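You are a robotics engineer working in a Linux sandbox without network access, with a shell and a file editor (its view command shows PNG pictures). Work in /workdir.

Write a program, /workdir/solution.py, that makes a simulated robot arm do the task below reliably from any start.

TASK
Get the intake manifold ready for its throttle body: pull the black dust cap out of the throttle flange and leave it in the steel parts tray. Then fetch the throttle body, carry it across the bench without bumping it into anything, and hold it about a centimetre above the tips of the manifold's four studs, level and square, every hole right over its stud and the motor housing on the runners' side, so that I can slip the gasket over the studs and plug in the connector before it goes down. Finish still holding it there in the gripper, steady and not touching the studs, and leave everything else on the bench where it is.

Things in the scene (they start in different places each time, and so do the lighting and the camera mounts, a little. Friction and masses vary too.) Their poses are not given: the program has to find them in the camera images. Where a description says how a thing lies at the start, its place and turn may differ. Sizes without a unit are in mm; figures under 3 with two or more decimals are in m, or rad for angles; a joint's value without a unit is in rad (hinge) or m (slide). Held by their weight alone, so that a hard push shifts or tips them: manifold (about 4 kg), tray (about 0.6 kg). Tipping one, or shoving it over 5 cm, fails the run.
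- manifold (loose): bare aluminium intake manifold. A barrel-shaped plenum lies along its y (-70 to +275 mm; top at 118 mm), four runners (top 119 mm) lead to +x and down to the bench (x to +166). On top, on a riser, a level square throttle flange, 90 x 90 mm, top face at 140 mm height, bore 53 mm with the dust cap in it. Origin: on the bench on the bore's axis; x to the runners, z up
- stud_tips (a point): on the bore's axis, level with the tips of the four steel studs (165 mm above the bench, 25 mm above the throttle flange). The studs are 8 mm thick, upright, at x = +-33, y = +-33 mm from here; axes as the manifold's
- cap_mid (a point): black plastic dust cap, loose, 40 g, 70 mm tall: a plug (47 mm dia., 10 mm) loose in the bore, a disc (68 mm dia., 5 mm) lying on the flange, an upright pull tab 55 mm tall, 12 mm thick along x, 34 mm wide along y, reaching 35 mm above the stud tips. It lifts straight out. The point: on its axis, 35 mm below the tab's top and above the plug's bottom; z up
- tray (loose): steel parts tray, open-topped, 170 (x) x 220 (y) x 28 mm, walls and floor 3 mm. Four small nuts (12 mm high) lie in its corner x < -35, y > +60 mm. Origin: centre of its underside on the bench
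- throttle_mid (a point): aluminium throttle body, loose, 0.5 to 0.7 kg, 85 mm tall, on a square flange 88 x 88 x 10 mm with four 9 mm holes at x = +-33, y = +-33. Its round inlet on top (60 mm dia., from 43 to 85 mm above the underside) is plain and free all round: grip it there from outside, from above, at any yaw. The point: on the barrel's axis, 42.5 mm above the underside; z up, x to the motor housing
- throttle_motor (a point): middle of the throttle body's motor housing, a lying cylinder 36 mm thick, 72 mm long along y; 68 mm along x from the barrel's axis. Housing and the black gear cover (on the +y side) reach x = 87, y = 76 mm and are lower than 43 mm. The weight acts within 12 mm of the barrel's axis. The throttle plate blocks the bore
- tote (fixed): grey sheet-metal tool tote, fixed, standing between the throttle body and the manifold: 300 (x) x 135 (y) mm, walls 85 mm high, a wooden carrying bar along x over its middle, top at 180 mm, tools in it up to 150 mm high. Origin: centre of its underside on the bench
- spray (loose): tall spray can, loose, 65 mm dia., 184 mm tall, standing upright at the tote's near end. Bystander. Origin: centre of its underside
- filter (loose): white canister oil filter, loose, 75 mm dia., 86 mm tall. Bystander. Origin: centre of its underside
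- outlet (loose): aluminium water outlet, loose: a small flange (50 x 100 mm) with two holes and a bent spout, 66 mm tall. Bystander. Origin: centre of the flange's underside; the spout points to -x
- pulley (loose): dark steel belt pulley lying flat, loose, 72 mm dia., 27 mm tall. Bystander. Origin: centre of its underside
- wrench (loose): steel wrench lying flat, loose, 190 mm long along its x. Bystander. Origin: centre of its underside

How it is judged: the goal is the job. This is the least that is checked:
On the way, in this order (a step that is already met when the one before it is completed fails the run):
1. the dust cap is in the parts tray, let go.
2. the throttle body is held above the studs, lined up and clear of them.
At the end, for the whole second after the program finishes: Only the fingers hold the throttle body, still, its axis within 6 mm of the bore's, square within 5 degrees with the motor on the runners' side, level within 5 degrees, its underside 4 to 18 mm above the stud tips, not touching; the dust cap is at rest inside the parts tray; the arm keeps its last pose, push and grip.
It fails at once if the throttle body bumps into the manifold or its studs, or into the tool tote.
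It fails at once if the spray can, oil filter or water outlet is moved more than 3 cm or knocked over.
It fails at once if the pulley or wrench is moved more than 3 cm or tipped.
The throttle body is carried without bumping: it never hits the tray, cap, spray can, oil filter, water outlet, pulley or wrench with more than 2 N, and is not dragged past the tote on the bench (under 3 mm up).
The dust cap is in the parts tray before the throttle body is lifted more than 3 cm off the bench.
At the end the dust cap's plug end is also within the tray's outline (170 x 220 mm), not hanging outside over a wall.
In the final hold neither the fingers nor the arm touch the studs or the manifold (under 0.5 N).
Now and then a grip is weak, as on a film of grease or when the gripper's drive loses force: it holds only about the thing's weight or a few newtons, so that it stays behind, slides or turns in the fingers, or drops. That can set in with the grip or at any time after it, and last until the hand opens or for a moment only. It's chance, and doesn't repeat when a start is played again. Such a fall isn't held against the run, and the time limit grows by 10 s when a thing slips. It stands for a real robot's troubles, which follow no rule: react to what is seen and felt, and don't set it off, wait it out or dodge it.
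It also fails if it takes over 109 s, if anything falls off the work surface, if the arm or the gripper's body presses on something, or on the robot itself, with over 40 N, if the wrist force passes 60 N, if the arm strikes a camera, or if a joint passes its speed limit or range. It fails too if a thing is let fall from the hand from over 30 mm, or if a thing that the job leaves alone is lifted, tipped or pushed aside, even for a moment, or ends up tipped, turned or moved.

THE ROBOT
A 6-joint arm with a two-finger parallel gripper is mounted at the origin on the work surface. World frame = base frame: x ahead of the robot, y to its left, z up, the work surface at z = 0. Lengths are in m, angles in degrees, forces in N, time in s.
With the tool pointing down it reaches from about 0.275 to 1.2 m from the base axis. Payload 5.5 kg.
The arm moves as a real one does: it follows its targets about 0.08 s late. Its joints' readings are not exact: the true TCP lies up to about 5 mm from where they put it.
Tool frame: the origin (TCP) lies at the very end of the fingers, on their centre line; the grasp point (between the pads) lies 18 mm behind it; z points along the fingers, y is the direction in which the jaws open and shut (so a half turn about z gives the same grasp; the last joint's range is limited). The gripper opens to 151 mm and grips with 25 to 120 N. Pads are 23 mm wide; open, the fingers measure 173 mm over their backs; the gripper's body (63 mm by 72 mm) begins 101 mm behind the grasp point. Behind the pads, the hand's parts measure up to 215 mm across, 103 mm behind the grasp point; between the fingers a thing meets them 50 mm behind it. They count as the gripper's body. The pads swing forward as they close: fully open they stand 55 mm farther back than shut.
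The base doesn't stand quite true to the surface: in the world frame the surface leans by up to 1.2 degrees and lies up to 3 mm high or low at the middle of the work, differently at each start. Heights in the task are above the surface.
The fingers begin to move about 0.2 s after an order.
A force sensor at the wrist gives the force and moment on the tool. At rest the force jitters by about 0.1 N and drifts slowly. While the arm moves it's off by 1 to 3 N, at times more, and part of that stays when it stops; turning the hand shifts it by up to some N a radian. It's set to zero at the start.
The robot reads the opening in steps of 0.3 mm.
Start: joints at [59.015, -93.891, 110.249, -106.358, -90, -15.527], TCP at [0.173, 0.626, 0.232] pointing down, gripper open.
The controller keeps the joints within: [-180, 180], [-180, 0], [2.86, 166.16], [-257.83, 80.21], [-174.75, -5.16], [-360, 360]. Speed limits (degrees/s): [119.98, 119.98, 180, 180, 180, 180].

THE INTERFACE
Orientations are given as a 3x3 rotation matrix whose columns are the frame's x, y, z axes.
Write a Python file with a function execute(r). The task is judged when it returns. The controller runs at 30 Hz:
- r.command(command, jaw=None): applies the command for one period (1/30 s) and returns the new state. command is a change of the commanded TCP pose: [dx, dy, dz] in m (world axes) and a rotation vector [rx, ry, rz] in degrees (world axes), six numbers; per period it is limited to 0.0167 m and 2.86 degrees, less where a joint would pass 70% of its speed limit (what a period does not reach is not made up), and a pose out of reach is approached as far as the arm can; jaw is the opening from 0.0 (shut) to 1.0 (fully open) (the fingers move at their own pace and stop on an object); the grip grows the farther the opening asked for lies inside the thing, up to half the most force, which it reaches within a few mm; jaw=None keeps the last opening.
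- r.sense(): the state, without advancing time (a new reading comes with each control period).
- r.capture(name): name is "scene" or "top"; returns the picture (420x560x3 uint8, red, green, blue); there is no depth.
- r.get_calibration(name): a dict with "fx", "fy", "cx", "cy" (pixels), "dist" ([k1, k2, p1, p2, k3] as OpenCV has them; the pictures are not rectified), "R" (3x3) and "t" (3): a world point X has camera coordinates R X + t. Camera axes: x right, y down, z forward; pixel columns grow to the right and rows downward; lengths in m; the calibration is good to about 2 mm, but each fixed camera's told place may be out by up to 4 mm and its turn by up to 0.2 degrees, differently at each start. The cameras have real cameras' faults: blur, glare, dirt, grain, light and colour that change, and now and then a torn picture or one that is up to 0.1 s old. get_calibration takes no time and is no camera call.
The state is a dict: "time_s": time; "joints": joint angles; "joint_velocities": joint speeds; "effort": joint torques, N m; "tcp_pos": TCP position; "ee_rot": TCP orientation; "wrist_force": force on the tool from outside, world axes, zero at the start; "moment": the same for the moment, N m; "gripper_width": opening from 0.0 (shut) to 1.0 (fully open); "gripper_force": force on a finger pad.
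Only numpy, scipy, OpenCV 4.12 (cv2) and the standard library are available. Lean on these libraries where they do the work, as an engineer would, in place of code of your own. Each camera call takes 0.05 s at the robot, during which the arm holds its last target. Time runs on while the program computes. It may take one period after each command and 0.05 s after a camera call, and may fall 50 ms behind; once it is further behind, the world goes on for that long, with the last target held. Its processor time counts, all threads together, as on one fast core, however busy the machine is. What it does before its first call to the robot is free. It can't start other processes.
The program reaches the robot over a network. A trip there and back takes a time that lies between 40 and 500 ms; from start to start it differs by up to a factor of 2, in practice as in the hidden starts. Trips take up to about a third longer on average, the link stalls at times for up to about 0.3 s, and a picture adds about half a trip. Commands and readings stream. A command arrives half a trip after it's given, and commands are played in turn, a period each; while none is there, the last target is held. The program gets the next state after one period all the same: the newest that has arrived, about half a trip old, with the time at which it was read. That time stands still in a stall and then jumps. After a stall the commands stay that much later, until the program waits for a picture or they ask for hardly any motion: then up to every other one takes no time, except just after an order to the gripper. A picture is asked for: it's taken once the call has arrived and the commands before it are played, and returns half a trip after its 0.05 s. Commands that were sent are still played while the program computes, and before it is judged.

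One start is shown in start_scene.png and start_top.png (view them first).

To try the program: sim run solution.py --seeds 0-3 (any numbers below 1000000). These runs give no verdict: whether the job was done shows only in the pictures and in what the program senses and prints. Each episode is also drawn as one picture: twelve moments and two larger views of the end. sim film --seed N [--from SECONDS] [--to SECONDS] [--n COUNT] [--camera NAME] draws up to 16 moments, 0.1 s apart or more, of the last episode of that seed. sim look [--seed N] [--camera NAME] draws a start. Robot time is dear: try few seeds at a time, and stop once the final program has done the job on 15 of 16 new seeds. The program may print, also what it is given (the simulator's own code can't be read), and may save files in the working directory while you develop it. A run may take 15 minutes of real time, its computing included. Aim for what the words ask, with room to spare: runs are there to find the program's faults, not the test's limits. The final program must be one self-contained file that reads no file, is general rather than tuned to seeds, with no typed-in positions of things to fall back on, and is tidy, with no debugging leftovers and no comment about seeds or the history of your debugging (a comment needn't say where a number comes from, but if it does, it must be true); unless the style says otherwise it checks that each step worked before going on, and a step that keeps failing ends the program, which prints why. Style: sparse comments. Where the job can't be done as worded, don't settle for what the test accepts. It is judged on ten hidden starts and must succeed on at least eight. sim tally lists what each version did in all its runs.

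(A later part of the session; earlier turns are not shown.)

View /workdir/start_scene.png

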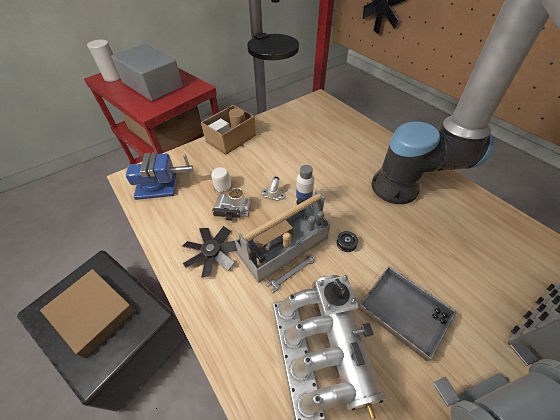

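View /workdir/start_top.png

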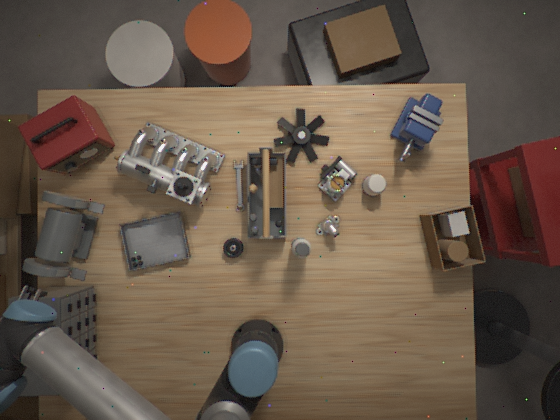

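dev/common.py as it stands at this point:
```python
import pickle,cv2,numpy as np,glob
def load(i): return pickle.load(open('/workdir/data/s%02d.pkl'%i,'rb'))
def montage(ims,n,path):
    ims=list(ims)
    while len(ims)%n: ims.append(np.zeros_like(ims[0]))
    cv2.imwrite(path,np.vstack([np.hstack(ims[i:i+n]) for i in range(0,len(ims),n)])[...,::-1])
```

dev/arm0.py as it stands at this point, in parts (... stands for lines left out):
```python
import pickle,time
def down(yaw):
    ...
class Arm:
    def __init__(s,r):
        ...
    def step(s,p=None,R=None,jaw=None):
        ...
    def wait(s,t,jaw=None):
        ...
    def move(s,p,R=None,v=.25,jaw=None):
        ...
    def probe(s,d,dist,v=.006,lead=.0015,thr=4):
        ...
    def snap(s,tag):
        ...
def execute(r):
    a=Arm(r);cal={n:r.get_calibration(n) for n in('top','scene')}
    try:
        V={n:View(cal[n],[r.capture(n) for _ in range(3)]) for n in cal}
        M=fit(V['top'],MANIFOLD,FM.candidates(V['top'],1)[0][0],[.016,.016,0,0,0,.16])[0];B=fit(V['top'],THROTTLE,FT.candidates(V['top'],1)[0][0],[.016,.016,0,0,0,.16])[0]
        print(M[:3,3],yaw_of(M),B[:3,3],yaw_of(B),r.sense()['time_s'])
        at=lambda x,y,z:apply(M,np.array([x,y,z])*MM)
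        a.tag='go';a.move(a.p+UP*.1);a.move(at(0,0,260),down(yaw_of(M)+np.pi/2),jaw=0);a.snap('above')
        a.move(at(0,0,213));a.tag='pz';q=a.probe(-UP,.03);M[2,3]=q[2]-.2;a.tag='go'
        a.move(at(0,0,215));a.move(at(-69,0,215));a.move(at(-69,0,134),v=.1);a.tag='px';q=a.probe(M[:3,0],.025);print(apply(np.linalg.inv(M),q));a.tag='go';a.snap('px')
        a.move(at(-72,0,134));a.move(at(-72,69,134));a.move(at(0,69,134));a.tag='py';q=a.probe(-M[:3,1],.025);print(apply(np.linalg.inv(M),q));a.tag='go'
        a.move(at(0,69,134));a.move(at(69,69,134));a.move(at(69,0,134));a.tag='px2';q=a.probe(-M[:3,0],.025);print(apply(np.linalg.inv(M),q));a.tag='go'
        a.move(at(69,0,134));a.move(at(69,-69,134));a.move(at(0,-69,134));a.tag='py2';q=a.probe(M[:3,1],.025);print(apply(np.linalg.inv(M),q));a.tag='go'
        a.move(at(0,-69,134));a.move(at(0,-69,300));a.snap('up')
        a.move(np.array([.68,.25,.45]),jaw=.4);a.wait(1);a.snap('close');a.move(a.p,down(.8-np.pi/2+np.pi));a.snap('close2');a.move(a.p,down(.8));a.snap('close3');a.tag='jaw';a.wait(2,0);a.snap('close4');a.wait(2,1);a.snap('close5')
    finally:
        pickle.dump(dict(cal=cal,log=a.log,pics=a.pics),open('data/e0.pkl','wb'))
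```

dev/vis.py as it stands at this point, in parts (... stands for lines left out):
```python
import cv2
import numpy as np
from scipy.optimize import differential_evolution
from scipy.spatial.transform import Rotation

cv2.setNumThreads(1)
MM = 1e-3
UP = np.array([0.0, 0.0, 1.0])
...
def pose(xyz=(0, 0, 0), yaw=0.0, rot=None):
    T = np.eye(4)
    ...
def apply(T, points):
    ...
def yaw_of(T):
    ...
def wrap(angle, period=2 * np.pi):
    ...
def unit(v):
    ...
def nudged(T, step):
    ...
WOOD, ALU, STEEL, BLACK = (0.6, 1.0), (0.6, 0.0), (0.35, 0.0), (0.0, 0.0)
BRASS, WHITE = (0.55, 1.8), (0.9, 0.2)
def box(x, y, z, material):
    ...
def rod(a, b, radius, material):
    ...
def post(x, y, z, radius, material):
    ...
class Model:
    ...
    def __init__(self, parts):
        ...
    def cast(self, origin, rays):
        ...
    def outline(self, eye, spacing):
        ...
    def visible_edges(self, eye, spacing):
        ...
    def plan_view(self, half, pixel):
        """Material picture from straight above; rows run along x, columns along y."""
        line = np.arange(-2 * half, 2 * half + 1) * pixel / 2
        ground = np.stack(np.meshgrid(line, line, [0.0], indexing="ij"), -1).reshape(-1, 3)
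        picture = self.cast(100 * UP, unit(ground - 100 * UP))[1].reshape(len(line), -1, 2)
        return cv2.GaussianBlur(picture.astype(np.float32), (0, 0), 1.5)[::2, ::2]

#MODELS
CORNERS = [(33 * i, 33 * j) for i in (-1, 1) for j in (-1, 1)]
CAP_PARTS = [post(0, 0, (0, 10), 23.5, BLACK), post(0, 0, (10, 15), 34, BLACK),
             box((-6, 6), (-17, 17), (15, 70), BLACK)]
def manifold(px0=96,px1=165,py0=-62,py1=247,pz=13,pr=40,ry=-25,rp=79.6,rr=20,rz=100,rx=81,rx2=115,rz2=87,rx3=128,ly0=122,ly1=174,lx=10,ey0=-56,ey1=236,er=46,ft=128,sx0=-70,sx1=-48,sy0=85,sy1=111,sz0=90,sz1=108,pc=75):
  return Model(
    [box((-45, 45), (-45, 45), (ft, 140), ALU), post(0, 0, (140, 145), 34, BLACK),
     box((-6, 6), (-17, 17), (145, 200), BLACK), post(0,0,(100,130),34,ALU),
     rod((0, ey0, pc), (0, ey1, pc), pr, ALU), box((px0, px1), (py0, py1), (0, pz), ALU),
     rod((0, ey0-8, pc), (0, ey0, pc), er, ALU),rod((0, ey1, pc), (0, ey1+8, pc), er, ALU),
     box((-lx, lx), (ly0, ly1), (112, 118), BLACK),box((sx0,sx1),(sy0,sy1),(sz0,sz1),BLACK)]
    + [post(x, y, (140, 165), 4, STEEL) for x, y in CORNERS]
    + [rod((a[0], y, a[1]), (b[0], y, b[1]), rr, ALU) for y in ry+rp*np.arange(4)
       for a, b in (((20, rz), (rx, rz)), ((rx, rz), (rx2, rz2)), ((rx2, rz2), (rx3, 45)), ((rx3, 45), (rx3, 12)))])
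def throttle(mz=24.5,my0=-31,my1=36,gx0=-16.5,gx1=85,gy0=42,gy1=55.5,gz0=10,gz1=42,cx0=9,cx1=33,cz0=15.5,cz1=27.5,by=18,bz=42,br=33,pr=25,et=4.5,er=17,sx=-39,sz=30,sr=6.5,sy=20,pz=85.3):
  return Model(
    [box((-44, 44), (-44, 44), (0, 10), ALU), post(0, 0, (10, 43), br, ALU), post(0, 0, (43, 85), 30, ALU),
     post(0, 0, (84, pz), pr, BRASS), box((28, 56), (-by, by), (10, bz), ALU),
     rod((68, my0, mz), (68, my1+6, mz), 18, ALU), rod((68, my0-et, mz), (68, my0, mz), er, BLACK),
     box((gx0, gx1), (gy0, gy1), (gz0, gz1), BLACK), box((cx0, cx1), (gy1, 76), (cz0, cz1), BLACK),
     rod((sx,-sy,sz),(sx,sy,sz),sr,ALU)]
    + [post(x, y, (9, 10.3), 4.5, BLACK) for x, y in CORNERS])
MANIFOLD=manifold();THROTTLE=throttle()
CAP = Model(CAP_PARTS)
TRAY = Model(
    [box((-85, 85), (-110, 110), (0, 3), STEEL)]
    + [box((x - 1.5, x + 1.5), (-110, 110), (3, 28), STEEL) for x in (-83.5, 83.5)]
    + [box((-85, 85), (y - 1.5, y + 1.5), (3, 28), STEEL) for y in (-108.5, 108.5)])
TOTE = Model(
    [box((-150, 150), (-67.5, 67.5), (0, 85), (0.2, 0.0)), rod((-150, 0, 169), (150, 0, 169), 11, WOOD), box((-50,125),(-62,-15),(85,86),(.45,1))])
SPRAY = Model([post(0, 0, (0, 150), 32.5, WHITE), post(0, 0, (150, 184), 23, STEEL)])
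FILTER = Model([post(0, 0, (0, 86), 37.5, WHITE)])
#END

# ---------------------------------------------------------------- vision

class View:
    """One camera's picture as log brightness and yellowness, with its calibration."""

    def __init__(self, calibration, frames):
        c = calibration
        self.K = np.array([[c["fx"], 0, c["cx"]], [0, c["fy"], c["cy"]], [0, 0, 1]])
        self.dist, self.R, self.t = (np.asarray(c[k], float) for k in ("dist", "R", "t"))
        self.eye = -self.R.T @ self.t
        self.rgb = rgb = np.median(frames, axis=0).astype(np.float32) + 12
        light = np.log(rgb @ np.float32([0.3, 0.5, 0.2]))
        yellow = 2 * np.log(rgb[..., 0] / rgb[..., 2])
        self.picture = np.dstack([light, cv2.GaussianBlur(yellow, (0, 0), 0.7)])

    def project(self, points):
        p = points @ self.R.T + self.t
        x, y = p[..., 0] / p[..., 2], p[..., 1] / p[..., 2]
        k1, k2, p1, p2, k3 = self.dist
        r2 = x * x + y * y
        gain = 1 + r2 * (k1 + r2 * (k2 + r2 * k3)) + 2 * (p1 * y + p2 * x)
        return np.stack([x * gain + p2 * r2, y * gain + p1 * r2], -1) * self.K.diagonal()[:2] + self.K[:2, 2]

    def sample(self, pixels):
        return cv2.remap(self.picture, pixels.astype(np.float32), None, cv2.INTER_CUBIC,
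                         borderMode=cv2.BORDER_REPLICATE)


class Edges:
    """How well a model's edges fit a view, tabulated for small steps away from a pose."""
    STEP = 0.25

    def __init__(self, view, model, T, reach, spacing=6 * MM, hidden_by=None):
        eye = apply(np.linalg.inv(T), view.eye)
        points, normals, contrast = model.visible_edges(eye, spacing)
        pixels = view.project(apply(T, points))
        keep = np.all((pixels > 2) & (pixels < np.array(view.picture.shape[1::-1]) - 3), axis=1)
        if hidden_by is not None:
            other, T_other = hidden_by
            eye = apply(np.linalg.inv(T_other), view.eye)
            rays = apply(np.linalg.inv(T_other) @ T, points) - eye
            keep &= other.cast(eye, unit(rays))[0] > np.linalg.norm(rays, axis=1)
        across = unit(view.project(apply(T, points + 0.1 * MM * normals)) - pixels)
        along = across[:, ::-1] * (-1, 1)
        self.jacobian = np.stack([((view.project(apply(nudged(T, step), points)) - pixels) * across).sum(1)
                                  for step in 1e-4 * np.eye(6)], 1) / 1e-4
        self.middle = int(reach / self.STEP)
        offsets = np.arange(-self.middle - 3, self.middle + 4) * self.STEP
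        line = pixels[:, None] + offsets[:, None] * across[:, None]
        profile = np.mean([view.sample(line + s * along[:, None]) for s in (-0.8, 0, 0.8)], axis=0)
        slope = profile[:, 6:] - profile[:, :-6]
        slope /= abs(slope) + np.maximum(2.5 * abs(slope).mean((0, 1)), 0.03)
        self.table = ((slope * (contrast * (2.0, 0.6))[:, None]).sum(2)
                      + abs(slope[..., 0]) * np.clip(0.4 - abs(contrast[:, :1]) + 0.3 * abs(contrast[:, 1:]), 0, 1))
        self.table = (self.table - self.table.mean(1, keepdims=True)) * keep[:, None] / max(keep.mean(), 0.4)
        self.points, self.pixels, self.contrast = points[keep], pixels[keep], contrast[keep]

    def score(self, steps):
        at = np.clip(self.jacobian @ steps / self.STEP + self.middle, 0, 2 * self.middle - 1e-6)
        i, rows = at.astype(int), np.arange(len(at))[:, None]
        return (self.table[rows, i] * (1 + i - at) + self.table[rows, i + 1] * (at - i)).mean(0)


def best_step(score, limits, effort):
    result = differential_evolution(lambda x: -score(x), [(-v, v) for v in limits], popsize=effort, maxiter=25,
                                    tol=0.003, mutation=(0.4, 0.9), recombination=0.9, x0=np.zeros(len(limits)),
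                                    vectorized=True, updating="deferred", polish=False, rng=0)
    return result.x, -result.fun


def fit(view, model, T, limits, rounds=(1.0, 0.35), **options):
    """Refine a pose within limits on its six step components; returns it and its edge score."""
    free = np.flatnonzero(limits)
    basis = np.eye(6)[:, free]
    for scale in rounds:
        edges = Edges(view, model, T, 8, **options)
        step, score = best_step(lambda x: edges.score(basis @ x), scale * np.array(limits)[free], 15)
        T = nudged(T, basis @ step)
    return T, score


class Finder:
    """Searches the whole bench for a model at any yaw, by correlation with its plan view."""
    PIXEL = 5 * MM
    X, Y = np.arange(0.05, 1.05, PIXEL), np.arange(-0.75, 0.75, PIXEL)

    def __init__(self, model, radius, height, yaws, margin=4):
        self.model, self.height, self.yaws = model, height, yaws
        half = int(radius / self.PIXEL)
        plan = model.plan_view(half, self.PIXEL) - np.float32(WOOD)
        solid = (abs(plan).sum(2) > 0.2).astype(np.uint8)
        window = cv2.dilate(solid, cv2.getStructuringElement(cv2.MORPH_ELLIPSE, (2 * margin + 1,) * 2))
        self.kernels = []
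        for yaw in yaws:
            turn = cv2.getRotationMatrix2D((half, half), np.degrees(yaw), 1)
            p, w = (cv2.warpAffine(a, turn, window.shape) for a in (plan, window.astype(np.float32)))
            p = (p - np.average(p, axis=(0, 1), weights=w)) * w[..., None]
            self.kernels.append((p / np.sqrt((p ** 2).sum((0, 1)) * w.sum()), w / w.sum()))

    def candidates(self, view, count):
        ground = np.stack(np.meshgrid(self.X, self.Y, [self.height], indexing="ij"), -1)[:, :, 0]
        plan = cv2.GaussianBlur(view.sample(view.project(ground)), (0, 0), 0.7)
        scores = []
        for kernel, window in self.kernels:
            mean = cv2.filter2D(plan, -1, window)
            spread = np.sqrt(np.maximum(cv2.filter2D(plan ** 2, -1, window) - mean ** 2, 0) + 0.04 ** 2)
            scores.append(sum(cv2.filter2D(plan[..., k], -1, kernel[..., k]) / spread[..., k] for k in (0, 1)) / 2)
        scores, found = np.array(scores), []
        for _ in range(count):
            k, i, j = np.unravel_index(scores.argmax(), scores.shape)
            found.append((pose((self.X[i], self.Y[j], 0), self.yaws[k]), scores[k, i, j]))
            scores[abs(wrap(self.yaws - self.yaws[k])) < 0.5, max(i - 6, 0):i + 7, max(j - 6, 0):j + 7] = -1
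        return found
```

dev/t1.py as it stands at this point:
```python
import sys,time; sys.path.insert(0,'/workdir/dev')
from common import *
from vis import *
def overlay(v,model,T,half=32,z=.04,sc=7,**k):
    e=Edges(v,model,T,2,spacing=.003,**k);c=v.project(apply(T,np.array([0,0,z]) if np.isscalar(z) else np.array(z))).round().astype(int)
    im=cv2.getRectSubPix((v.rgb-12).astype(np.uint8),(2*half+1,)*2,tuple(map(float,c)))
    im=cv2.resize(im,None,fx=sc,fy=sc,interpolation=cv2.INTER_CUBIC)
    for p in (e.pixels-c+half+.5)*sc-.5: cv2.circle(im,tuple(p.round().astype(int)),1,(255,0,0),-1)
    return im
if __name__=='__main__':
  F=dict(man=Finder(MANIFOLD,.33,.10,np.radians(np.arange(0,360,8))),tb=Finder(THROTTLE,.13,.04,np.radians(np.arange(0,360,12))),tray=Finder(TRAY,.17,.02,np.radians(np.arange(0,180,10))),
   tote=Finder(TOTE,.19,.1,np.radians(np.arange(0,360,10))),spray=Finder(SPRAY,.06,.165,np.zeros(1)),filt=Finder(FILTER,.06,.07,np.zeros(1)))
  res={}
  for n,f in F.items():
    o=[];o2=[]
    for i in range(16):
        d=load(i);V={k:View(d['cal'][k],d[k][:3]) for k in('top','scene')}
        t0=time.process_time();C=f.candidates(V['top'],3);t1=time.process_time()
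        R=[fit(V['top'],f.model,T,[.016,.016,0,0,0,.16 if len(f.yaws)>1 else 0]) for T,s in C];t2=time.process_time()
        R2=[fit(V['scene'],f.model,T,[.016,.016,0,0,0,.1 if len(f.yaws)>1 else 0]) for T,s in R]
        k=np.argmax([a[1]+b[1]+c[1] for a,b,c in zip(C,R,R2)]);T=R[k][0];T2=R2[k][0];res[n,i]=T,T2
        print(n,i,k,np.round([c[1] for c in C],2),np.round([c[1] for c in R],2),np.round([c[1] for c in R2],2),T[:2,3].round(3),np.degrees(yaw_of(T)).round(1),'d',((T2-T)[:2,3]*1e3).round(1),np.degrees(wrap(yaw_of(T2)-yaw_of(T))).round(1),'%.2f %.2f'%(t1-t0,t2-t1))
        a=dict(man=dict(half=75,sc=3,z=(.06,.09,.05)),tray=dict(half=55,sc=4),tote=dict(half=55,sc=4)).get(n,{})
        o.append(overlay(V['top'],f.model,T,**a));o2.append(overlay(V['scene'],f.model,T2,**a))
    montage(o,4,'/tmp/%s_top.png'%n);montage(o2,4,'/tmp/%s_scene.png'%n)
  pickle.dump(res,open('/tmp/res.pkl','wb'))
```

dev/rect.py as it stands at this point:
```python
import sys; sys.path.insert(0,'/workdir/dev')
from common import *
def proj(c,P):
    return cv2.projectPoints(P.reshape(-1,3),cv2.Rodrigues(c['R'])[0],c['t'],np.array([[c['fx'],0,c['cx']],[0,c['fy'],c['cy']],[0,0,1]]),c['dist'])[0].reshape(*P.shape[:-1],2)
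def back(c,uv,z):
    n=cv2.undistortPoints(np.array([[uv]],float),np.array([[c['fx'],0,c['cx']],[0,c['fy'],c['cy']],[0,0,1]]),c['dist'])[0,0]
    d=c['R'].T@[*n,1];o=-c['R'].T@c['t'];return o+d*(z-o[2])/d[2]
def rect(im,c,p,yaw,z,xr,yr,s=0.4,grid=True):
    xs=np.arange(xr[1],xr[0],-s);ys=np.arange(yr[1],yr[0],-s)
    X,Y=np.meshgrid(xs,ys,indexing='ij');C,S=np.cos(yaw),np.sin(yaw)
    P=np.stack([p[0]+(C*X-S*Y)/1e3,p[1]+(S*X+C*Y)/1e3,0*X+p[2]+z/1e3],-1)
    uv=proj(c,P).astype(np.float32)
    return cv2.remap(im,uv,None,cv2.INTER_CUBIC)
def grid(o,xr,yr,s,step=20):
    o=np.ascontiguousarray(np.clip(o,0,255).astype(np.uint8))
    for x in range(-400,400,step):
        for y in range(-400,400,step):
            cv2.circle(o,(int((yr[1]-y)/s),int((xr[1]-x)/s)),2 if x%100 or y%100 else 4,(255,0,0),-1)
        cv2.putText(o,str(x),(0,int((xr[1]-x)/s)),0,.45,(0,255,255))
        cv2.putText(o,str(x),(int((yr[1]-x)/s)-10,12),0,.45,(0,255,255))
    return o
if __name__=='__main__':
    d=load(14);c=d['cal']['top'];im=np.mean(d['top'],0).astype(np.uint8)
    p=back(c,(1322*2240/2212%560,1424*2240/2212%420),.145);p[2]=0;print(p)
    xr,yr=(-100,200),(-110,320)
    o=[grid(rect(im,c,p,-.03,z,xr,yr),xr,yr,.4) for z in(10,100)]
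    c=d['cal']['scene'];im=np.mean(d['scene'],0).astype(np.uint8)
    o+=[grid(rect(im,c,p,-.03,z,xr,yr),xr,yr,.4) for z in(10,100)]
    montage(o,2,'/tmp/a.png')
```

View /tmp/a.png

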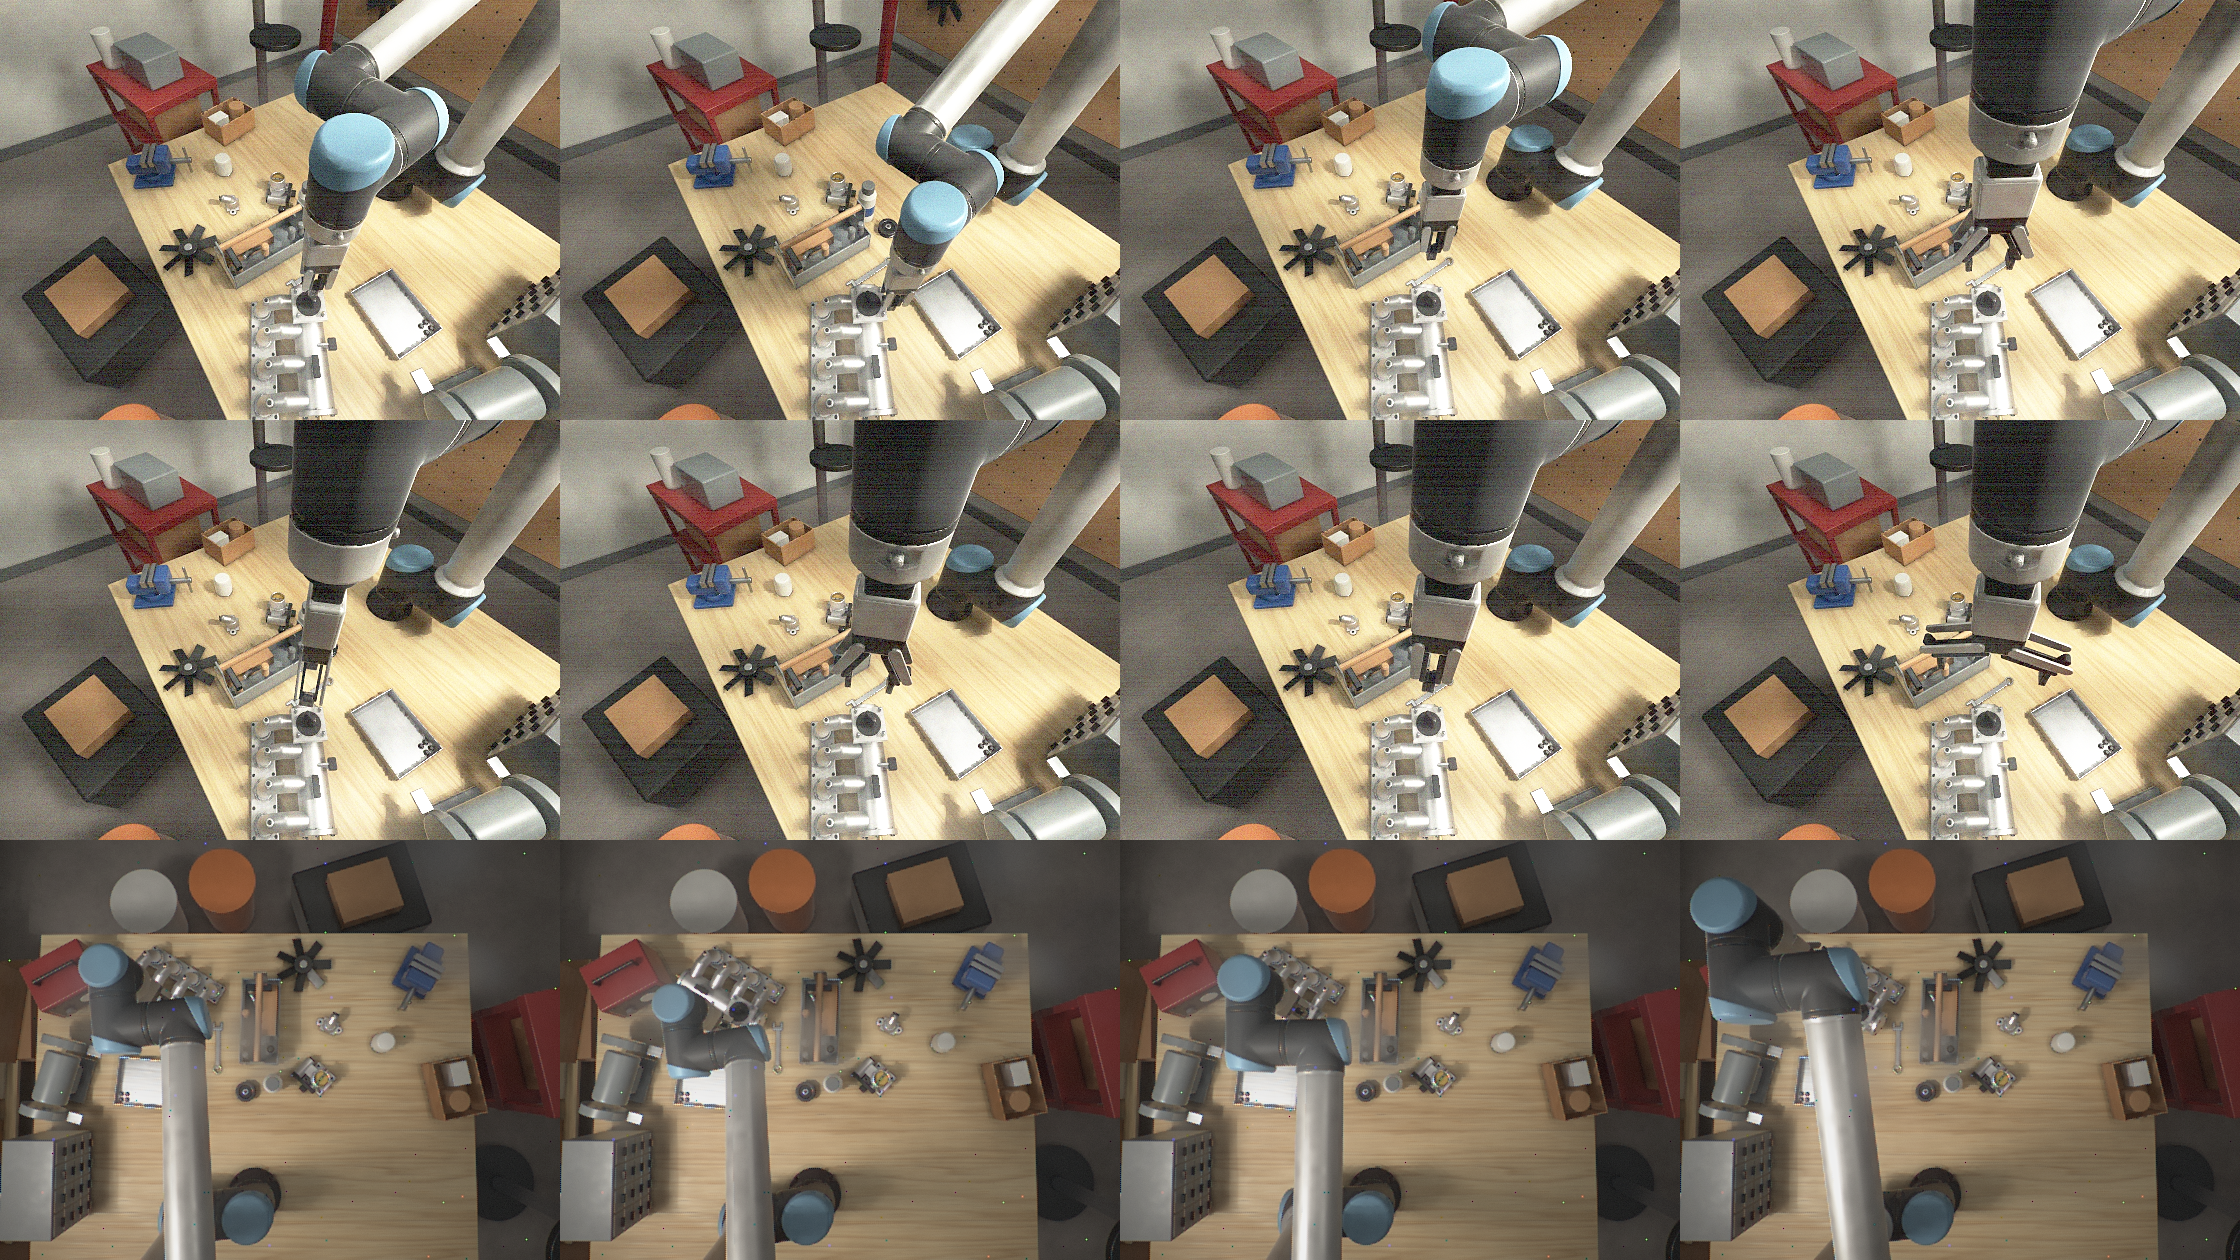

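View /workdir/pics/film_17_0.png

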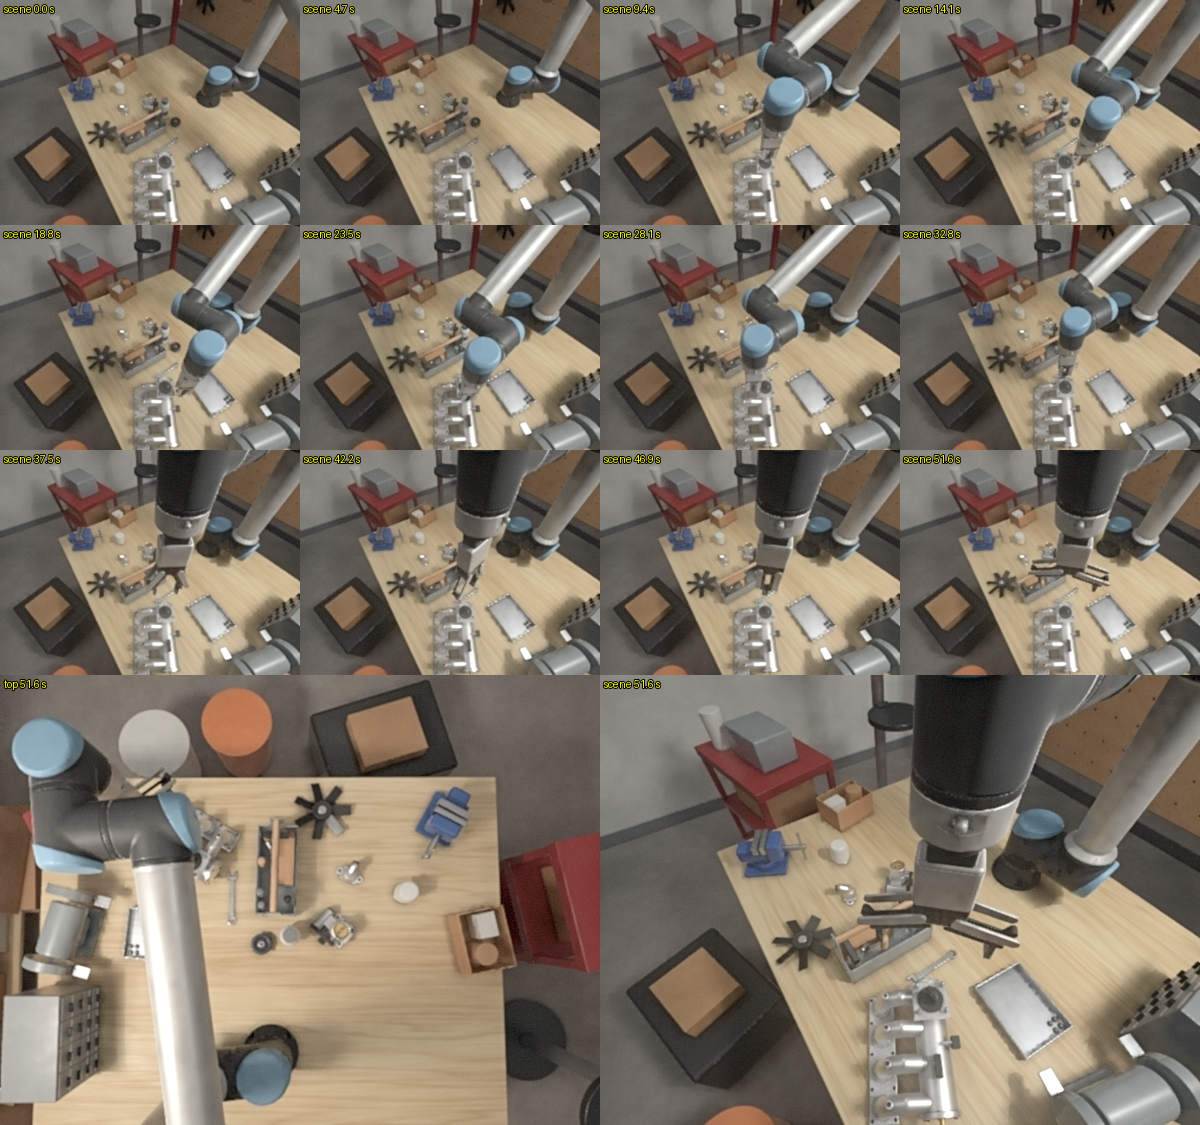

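```bash
cd /workdir; python3 - <<'E'
import sys; sys.path.insert(0,'dev')
from common import *
from vis import *
d=pickle.load(open('data/e0.pkl','rb'));L=d['log'];Mi=np.linalg.inv(pose([0.64062518,0.24388727,0],-0.54762))
for tag in('pz','px','py','px2','py2'):
    I=[i for i,l in enumerate(L) if l['tag']==tag];f0,m0=L[I[20]]['wrist_force'],L[I[20]]['moment']
    for i in I[21:]:
        if np.linalg.norm(L[i]['wrist_force']-f0)>2 or np.linalg.norm(L[i]['moment']-m0)>.3: print(tag,apply(Mi,L[i]['tcp_pos'])*1e3);break
E
python3 - <<'E'
s=open('/workdir/dev/vis.py').read()
head=s[:s.index('#MODELS')]
head=head.replace("import cv2\n",'"""Uncap the intake manifold, then hold the throttle body just above its studs.\n\nThe cameras find the parts. Touch fixes the flange and the heights in the arm\'s own frame and\ncorrects the cameras; the scene camera then measures how the throttle body sits in the fingers.\n"""\nimport cv2\n',1)
models='''
CORNERS = [(33 * i, 33 * j) for i in (-1, 1) for j in (-1, 1)]
CAP = Model([post(0, 0, (0, 10), 23.5, BLACK), post(0, 0, (10, 15), 34, BLACK),
             box((-6, 6), (-17, 17), (15, 70), BLACK)])
FLANGE_PARTS = [box((-45, 45), (-45, 45), (128, 140), ALU), post(0, 0, (140, 145), 34, BLACK),
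                box((-6, 6), (-17, 17), (145, 200), BLACK), *(post(x, y, (140, 165), 4, STEEL) for x, y in CORNERS)]
FLANGE = Model(FLANGE_PARTS + [box((-150, 150), (-150, 150), (100, 101), (0.45, 0.2))])
RUNNER = [(20, 100), (81, 100), (114, 85.5), (127.5, 45), (127.5, 12)]
MANIFOLD = Model([
    *FLANGE_PARTS, post(0, 0, (100, 128), 34, ALU), rod((0, -56.5, 75), (0, 235.5, 75), 43, ALU),
    *(rod((0, y, 75), (0, y + 8, 75), 46, ALU) for y in (-64.5, 235.5)), box((95, 165), (-60, 248), (0, 13.5), ALU),
    box((-10, 10), (120, 172), (112, 118), BLACK), box((-60, -41.5), (84.5, 113), (104.5, 124.5), BLACK),
    *(rod((a[0], y, a[1]), (b[0], y, b[1]), 21, ALU) for y in (-25, 54.5, 134, 214) for a, b in zip(RUNNER, RUNNER[1:]))])
THROTTLE = Model([
    box((-44, 44), (-44, 44), (0, 10), ALU), *(post(x, y, (9, 10.3), 4.5, BLACK) for x, y in CORNERS),
    post(0, 0, (10, 43), 33, ALU), post(0, 0, (43, 85), 30, ALU), post(0, 0, (84, 85.3), 25, BRASS),
    box((28, 56), (-18, 18), (10, 42), ALU), rod((-39, -20, 30), (-39, 20, 30), 6.5, ALU),
    rod((68, -31, 24.5), (68, 42, 24.5), 18, ALU), rod((68, -35.5, 24.5), (68, -31, 24.5), 17, BLACK),
    box((-16.5, 85), (42, 55.5), (10, 42), BLACK), box((9, 33), (55.5, 76), (15.5, 27.5), BLACK)])
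TRAY = Model([
    box((-85, 85), (-110, 110), (0, 3), (0.55, 0.0)),
    *(box((x - 1.5, x + 1.5), (-110, 110), (3, 28), STEEL) for x in (-83.5, 83.5)),
    *(box((-85, 85), (y - 1.5, y + 1.5), (3, 28), STEEL) for y in (-108.5, 108.5))])
TOTE = Model([box((-150, 150), (-67.5, 67.5), (0, 85), (0.2, 0.0)), rod((-150, 0, 169), (150, 0, 169), 11, WOOD)])
SPRAY = Model([post(0, 0, (0, 150), 32.5, WHITE), post(0, 0, (150, 184), 23, STEEL)])
FILTER = Model([post(0, 0, (0, 86), 37.5, WHITE)])
# What the hand hides while it holds the inlet, in the tool frame.
HAND = Model([
    *(box((-14, 14), sorted((29 * s, 44 * s)), (-45, -4), BLACK) for s in (-1, 1)),
    *(box((-19, 19), sorted((22 * s, 62 * s)), (-125, -38), BLACK) for s in (-1, 1)),
    box((-34, 34), (-42, 42), (-260, -95), BLACK), post(0, 0, (-500, -260), 55, BLACK)])

'''
vis='''
# ---------------------------------------------------------------- vision

class View:
    """One camera's picture as log brightness and yellowness, with its calibration."""

    def __init__(self, calibration, frames):
        c = calibration
        self.K = np.array([[c["fx"], 0, c["cx"]], [0, c["fy"], c["cy"]], [0, 0, 1]])
        self.dist, self.R, self.t = (np.asarray(c[k], float) for k in ("dist", "R", "t"))
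        self.eye = -self.R.T @ self.t
        rgb = np.median(frames, axis=0).astype(np.float32) + 12
        light = np.log(rgb @ np.float32([0.3, 0.5, 0.2]))
        yellow = 2 * np.log(rgb[..., 0] / rgb[..., 2])
        self.picture = np.dstack([light, cv2.GaussianBlur(yellow, (0, 0), 0.7)])

    def move_by(self, shift):
        self.eye = self.eye + shift
        self.t = -self.R @ self.eye

    def project(self, points):
        """Written out because cv2.projectPoints also builds a large Jacobian."""
        p = points @ self.R.T + self.t
        x, y = p[..., 0] / p[..., 2], p[..., 1] / p[..., 2]
        k1, k2, p1, p2, k3 = self.dist
        r2 = x * x + y * y
        gain = 1 + r2 * (k1 + r2 * (k2 + r2 * k3)) + 2 * (p1 * y + p2 * x)
        return np.stack([x * gain + p2 * r2, y * gain + p1 * r2], -1) * self.K.diagonal()[:2] + self.K[:2, 2]

    def sample(self, pixels):
        return cv2.remap(self.picture, pixels.astype(np.float32), None, cv2.INTER_CUBIC,
                         borderMode=cv2.BORDER_REPLICATE)

    def plan(self, height):
        """The picture laid out on GRID, as if everything were at one height."""
        return cv2.GaussianBlur(self.sample(self.project(GRID + height * UP)), (0, 0), 0.7)


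class Edges:
    """How well a model's edges fit a view, tabulated for small steps away from a pose."""
    STEP, REACH = 0.25, 8

    def __init__(self, view, model, T, spacing=5 * MM, hand=None):
        points, normals, contrast = model.visible_edges(apply(np.linalg.inv(T), view.eye), spacing)
        pixels = view.project(apply(T, points))
        seen = np.all((pixels > 2) & (pixels < np.array(view.picture.shape[1::-1]) - 3), axis=1)
        if hand is not None:
            eye = apply(np.linalg.inv(hand), view.eye)
            rays = apply(np.linalg.inv(hand) @ T, points) - eye
            seen &= HAND.cast(eye, unit(rays))[0] > np.linalg.norm(rays, axis=1)
        across = unit(view.project(apply(T, points + 0.1 * MM * normals)) - pixels)
        along = across[:, ::-1] * (-1, 1)
        self.jacobian = np.stack([((view.project(apply(nudged(T, step), points)) - pixels) * across).sum(1)
                                  for step in 1e-4 * np.eye(6)], 1) / 1e-4
        self.middle = int(self.REACH / self.STEP)
        offsets = np.arange(-self.middle - 3, self.middle + 4) * self.STEP
        line = pixels[:, None] + offsets[:, None] * across[:, None]
        profile = np.mean([view.sample(line + s * along[:, None]) for s in (-0.8, 0, 0.8)], axis=0)
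        slope = profile[:, 6:] - profile[:, :-6]
        slope /= abs(slope) + np.maximum(2.5 * abs(slope).mean((0, 1)), 0.03)
        # Where the materials differ the slope's sign is known; elsewhere any brightness edge counts.
        either = np.clip(0.4 - abs(contrast[:, :1]) + 0.3 * abs(contrast[:, 1:]), 0, 1)
        table = (slope * (contrast * (2.0, 0.6))[:, None]).sum(2) + abs(slope[..., 0]) * either
        self.table = (table - table.mean(1, keepdims=True)) * seen[:, None] / max(seen.mean(), 0.4)

    def score(self, steps):
        at = np.clip(self.jacobian @ steps / self.STEP + self.middle, 0, 2 * self.middle - 1e-6)
        i, rows = at.astype(int), np.arange(len(at))[:, None]
        return (self.table[rows, i] * (1 + i - at) + self.table[rows, i + 1] * (at - i)).mean(0)


def best_step(edges, basis):
    """The best-fitting step among basis @ x with x in [-1, 1], and its score."""
    n = basis.shape[1]
    result = differential_evolution(
        lambda x: -np.mean([e.score(basis @ x) for e in edges], axis=0), [(-1, 1)] * n, x0=np.zeros(n), maxiter=30,
        tol=0.003, mutation=(0.4, 0.9), recombination=0.9, vectorized=True, updating="deferred", polish=False, rng=0)
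    return basis @ result.x, -result.fun


def fit(views, model, T, limits, **options):
    """Refine a pose within limits on its six step components; returns it and its edge score."""
    basis = np.diag(limits)[:, np.flatnonzero(limits)]
    for scale in (1.0, 0.35):
        step, score = best_step([Edges(view, model, T, **options) for view in views], scale * basis)
        T = nudged(T, step)
    return T, score


def bench_mask(view):
    """The part of GRID that lies well inside the wooden bench top."""
    yellow = cv2.blur(view.plan(0.0)[..., 1], (3, 3))
    wood = (yellow > 0.5 * np.percentile(yellow, 70)).astype(np.uint8)
    contours, _ = cv2.findContours(cv2.morphologyEx(wood, cv2.MORPH_OPEN, np.ones((7, 7))),
                                   cv2.RETR_EXTERNAL, cv2.CHAIN_APPROX_SIMPLE)
    hull = cv2.convexHull(max(contours, key=cv2.contourArea))
    return cv2.erode(cv2.fillConvexPoly(np.zeros_like(wood), hull, 1), np.ones((21, 21))) > 0


class Finder:
    """Searches the whole bench for a model at any yaw by correlation with its plan view."""

    def __init__(self, model, radius, height, yaws=(0,), least=0.0):
        self.model, self.height, self.yaws, self.least = model, height, np.radians(yaws), least
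        half = int(radius / PIXEL)
        plan = model.plan_view(half, PIXEL) - np.float32(WOOD)
        solid = (abs(plan).sum(2) > 0.2).astype(np.uint8)
        window = cv2.dilate(solid, cv2.getStructuringElement(cv2.MORPH_ELLIPSE, (9, 9))).astype(np.float32)
        self.kernels = []
        for yaw in yaws:
            turn = cv2.getRotationMatrix2D((half, half), float(yaw), 1)
            p, w = (cv2.warpAffine(a, turn, window.shape) for a in (plan, window))
            p = (p - np.average(p, axis=(0, 1), weights=w)) * w[..., None]
            self.kernels.append((p / np.sqrt((p ** 2).sum((0, 1)) * w.sum()), w / w.sum()))

    def find(self, top, scene, bench, count=4):
        """The pose that both views support best, or None if it is not convincing."""
        plan, scores = top.plan(self.height), []
        for kernel, window in self.kernels:
            variance = cv2.filter2D(plan ** 2, -1, window) - cv2.filter2D(plan, -1, window) ** 2
            spread = np.sqrt(np.maximum(variance, 0) + 0.04 ** 2)
            scores.append(sum(cv2.filter2D(plan[..., k], -1, kernel[..., k]) / spread[..., k] for k in (0, 1)) / 2)
        scores, found = np.array(scores) * bench, []
        limits = np.array([0.016, 0.016, 0, 0, 0, 0.16 * (len(self.yaws) > 1)])
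        for _ in range(count):
            k, i, j = np.unravel_index(scores.argmax(), scores.shape)
            T, from_top = fit([top], self.model, pose(GRID[i, j], self.yaws[k]), limits)
            from_side = fit([scene], self.model, T, limits)[1]
            found.append((from_top + from_side + 0.5 * scores[k, i, j], T))
            scores[abs(wrap(self.yaws - self.yaws[k])) < 0.5, max(i - 8, 0):i + 9, max(j - 8, 0):j + 9] = 0
        self.dbg = sorted(np.round([f[0] for f in found], 2).tolist())
        score, T = max(found, key=lambda f: f[0])
        return T if score > self.least else None


PIXEL = 5 * MM
GRID = np.stack(np.meshgrid(np.arange(0.1, 1.05, PIXEL), np.arange(-0.75, 0.75, PIXEL), [0.0], indexing="ij"), -1)[:, :, 0]
FINDERS = {
    "manifold": Finder(MANIFOLD, 0.33, 0.10, range(0, 360, 8)),
    "tray": Finder(TRAY, 0.17, 0.02, range(0, 180, 10)),
    "throttle body": Finder(THROTTLE, 0.13, 0.04, range(0, 360, 12)),
    "tote": Finder(TOTE, 0.19, 0.10, range(0, 180, 12)),
    "spray can": Finder(SPRAY, 0.06, 0.165),
    "oil filter": Finder(FILTER, 0.06, 0.07),
}
'''
open('/workdir/dev/part1.py','w').write(head+models+vis)
E
cat > dev/t2.py <<'E'
import sys,time; sys.path.insert(0,'/workdir/dev')
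from common import *
from part1 import *
o=[]
for i in range(16):
    d=load(i);V=[View(d['cal'][k],d[k][:3]) for k in('top','scene')];b=bench_mask(V[0])
    im=cv2.remap(d['top'][0],V[0].project(GRID).astype(np.float32),None,1);im[~b]//=2;im=cv2.resize(im,None,fx=1.8,fy=1.8);s=''
    t0=time.process_time()
    for n,f in FINDERS.items():
        T=f.find(*V,b);s+=' %s %s'%(n[:4],f.dbg[::-1][:2])
        p=tuple(((T[1::-1,3]-GRID[0,0,1::-1])/PIXEL*1.8).astype(int));cv2.circle(im,p,3,(255,0,0),-1);cv2.putText(im,n[:3],p,0,.4,(0,255,0))
        cv2.line(im,p,tuple((p+25*T[1::-1,0]).astype(int)),(255,0,0))
    print(i,s,round(time.process_time()-t0,1));o.append(im)
montage(o,4,'/tmp/a.png')
E
OPENBLAS_NUM_THREADS=1 python3 dev/t2.py
```

View /tmp/a.png

```text
pz [3.13883507e-03 4.15251914e-03 2.03681519e+02]
px [-5.83443061e+01 -5.46227558e-03  1.37614086e+02]
py [-5.41546472e-03  4.81720320e+01  1.37681872e+02]
px2 [ 5.31141335e+01 -3.23772357e-03  1.37662846e+02]
py2 [-6.62419043e-03 -6.68123845e+01  1.37620054e+02]
0  mani [0.64, 0.27] tray [0.51, 0.39] thro [1.01, 0.49] tote [0.62, 0.55] spra [1.06, 0.44] oil  [0.79, 0.75] 3.2
1  mani [0.62, 0.28] tray [0.76, 0.55] thro [0.95, 0.5] tote [1.18, 0.9] spra [0.86, 0.43] oil  [0.82, 0.76] 3.2
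2  mani [0.62, 0.27] tray [0.61, 0.59] thro [0.86, 0.5] tote [1.01, 0.78] spra [0.94, 0.52] oil  [0.84, 0.76] 2.9
3  mani [0.56, 0.29] tray [0.39, 0.37] thro [0.82, 0.51] tote [1.0, 0.76] spra [0.94, 0.49] oil  [0.8, 0.77] 3.0
4  mani [0.62, 0.28] tray [0.65, 0.55] thro [0.86, 0.47] tote [1.1, 0.89] spra [1.02, 0.49] oil  [0.8, 0.73] 2.9
5  mani [0.72, 0.31] tray [0.62, 0.55] thro [0.94, 0.5] tote [1.1, 0.86] spra [0.97, 0.5] oil  [0.78, 0.72] 3.0
6  mani [0.65, 0.28] tray [0.76, 0.7] thro [0.89, 0.5] tote [1.06, 0.89] spra [1.01, 0.41] oil  [0.83, 0.73] 3.2
7  mani [0.71, 0.31] tray [0.5, 0.36] thro [0.94, 0.51] tote [1.04, 0.82] spra [0.9, 0.42] oil  [0.85, 0.71] 3.2
8  mani [0.68, 0.27] tray [0.66, 0.6] thro [0.81, 0.38] tote [0.9, 0.67] spra [0.75, 0.48] oil  [0.77, 0.7] 3.0
9  mani [0.54, 0.3] tray [0.61, 0.61] thro [0.87, 0.5] tote [1.05, 0.75] spra [0.81, 0.47] oil  [0.8, 0.75] 2.9
10  mani [0.63, 0.29] tray [0.65, 0.49] thro [0.86, 0.48] tote [0.94, 0.77] spra [0.5, 0.49] oil  [0.77, 0.5] 3.1
11  mani [0.66, 0.3] tray [0.65, 0.52] thro [0.82, 0.53] tote [1.0, 0.77] spra [0.96, 0.41] oil  [0.79, 0.74] 3.1
12  mani [0.65, 0.27] tray [0.73, 0.64] thro [0.89, 0.5] tote [1.15, 0.9] spra [0.87, 0.49] oil  [0.77, 0.77] 3.0
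13  mani [0.56, 0.3] tray [0.6, 0.41] thro [0.88, 0.41] tote [1.06, 0.78] spra [0.8, 0.45] oil  [0.79, 0.74] 3.0
14  mani [0.62, 0.23] tray [0.6, 0.6] thro [0.81, 0.46] tote [0.92, 0.7] spra [0.88, 0.49] oil  [0.77, 0.72] 3.0
15  mani [0.66, 0.24] tray [0.65, 0.34] thro [0.81, 0.42] tote [0.83, 0.56] spra [0.87, 0.52] oil  [0.82, 0.69] 3.0
```

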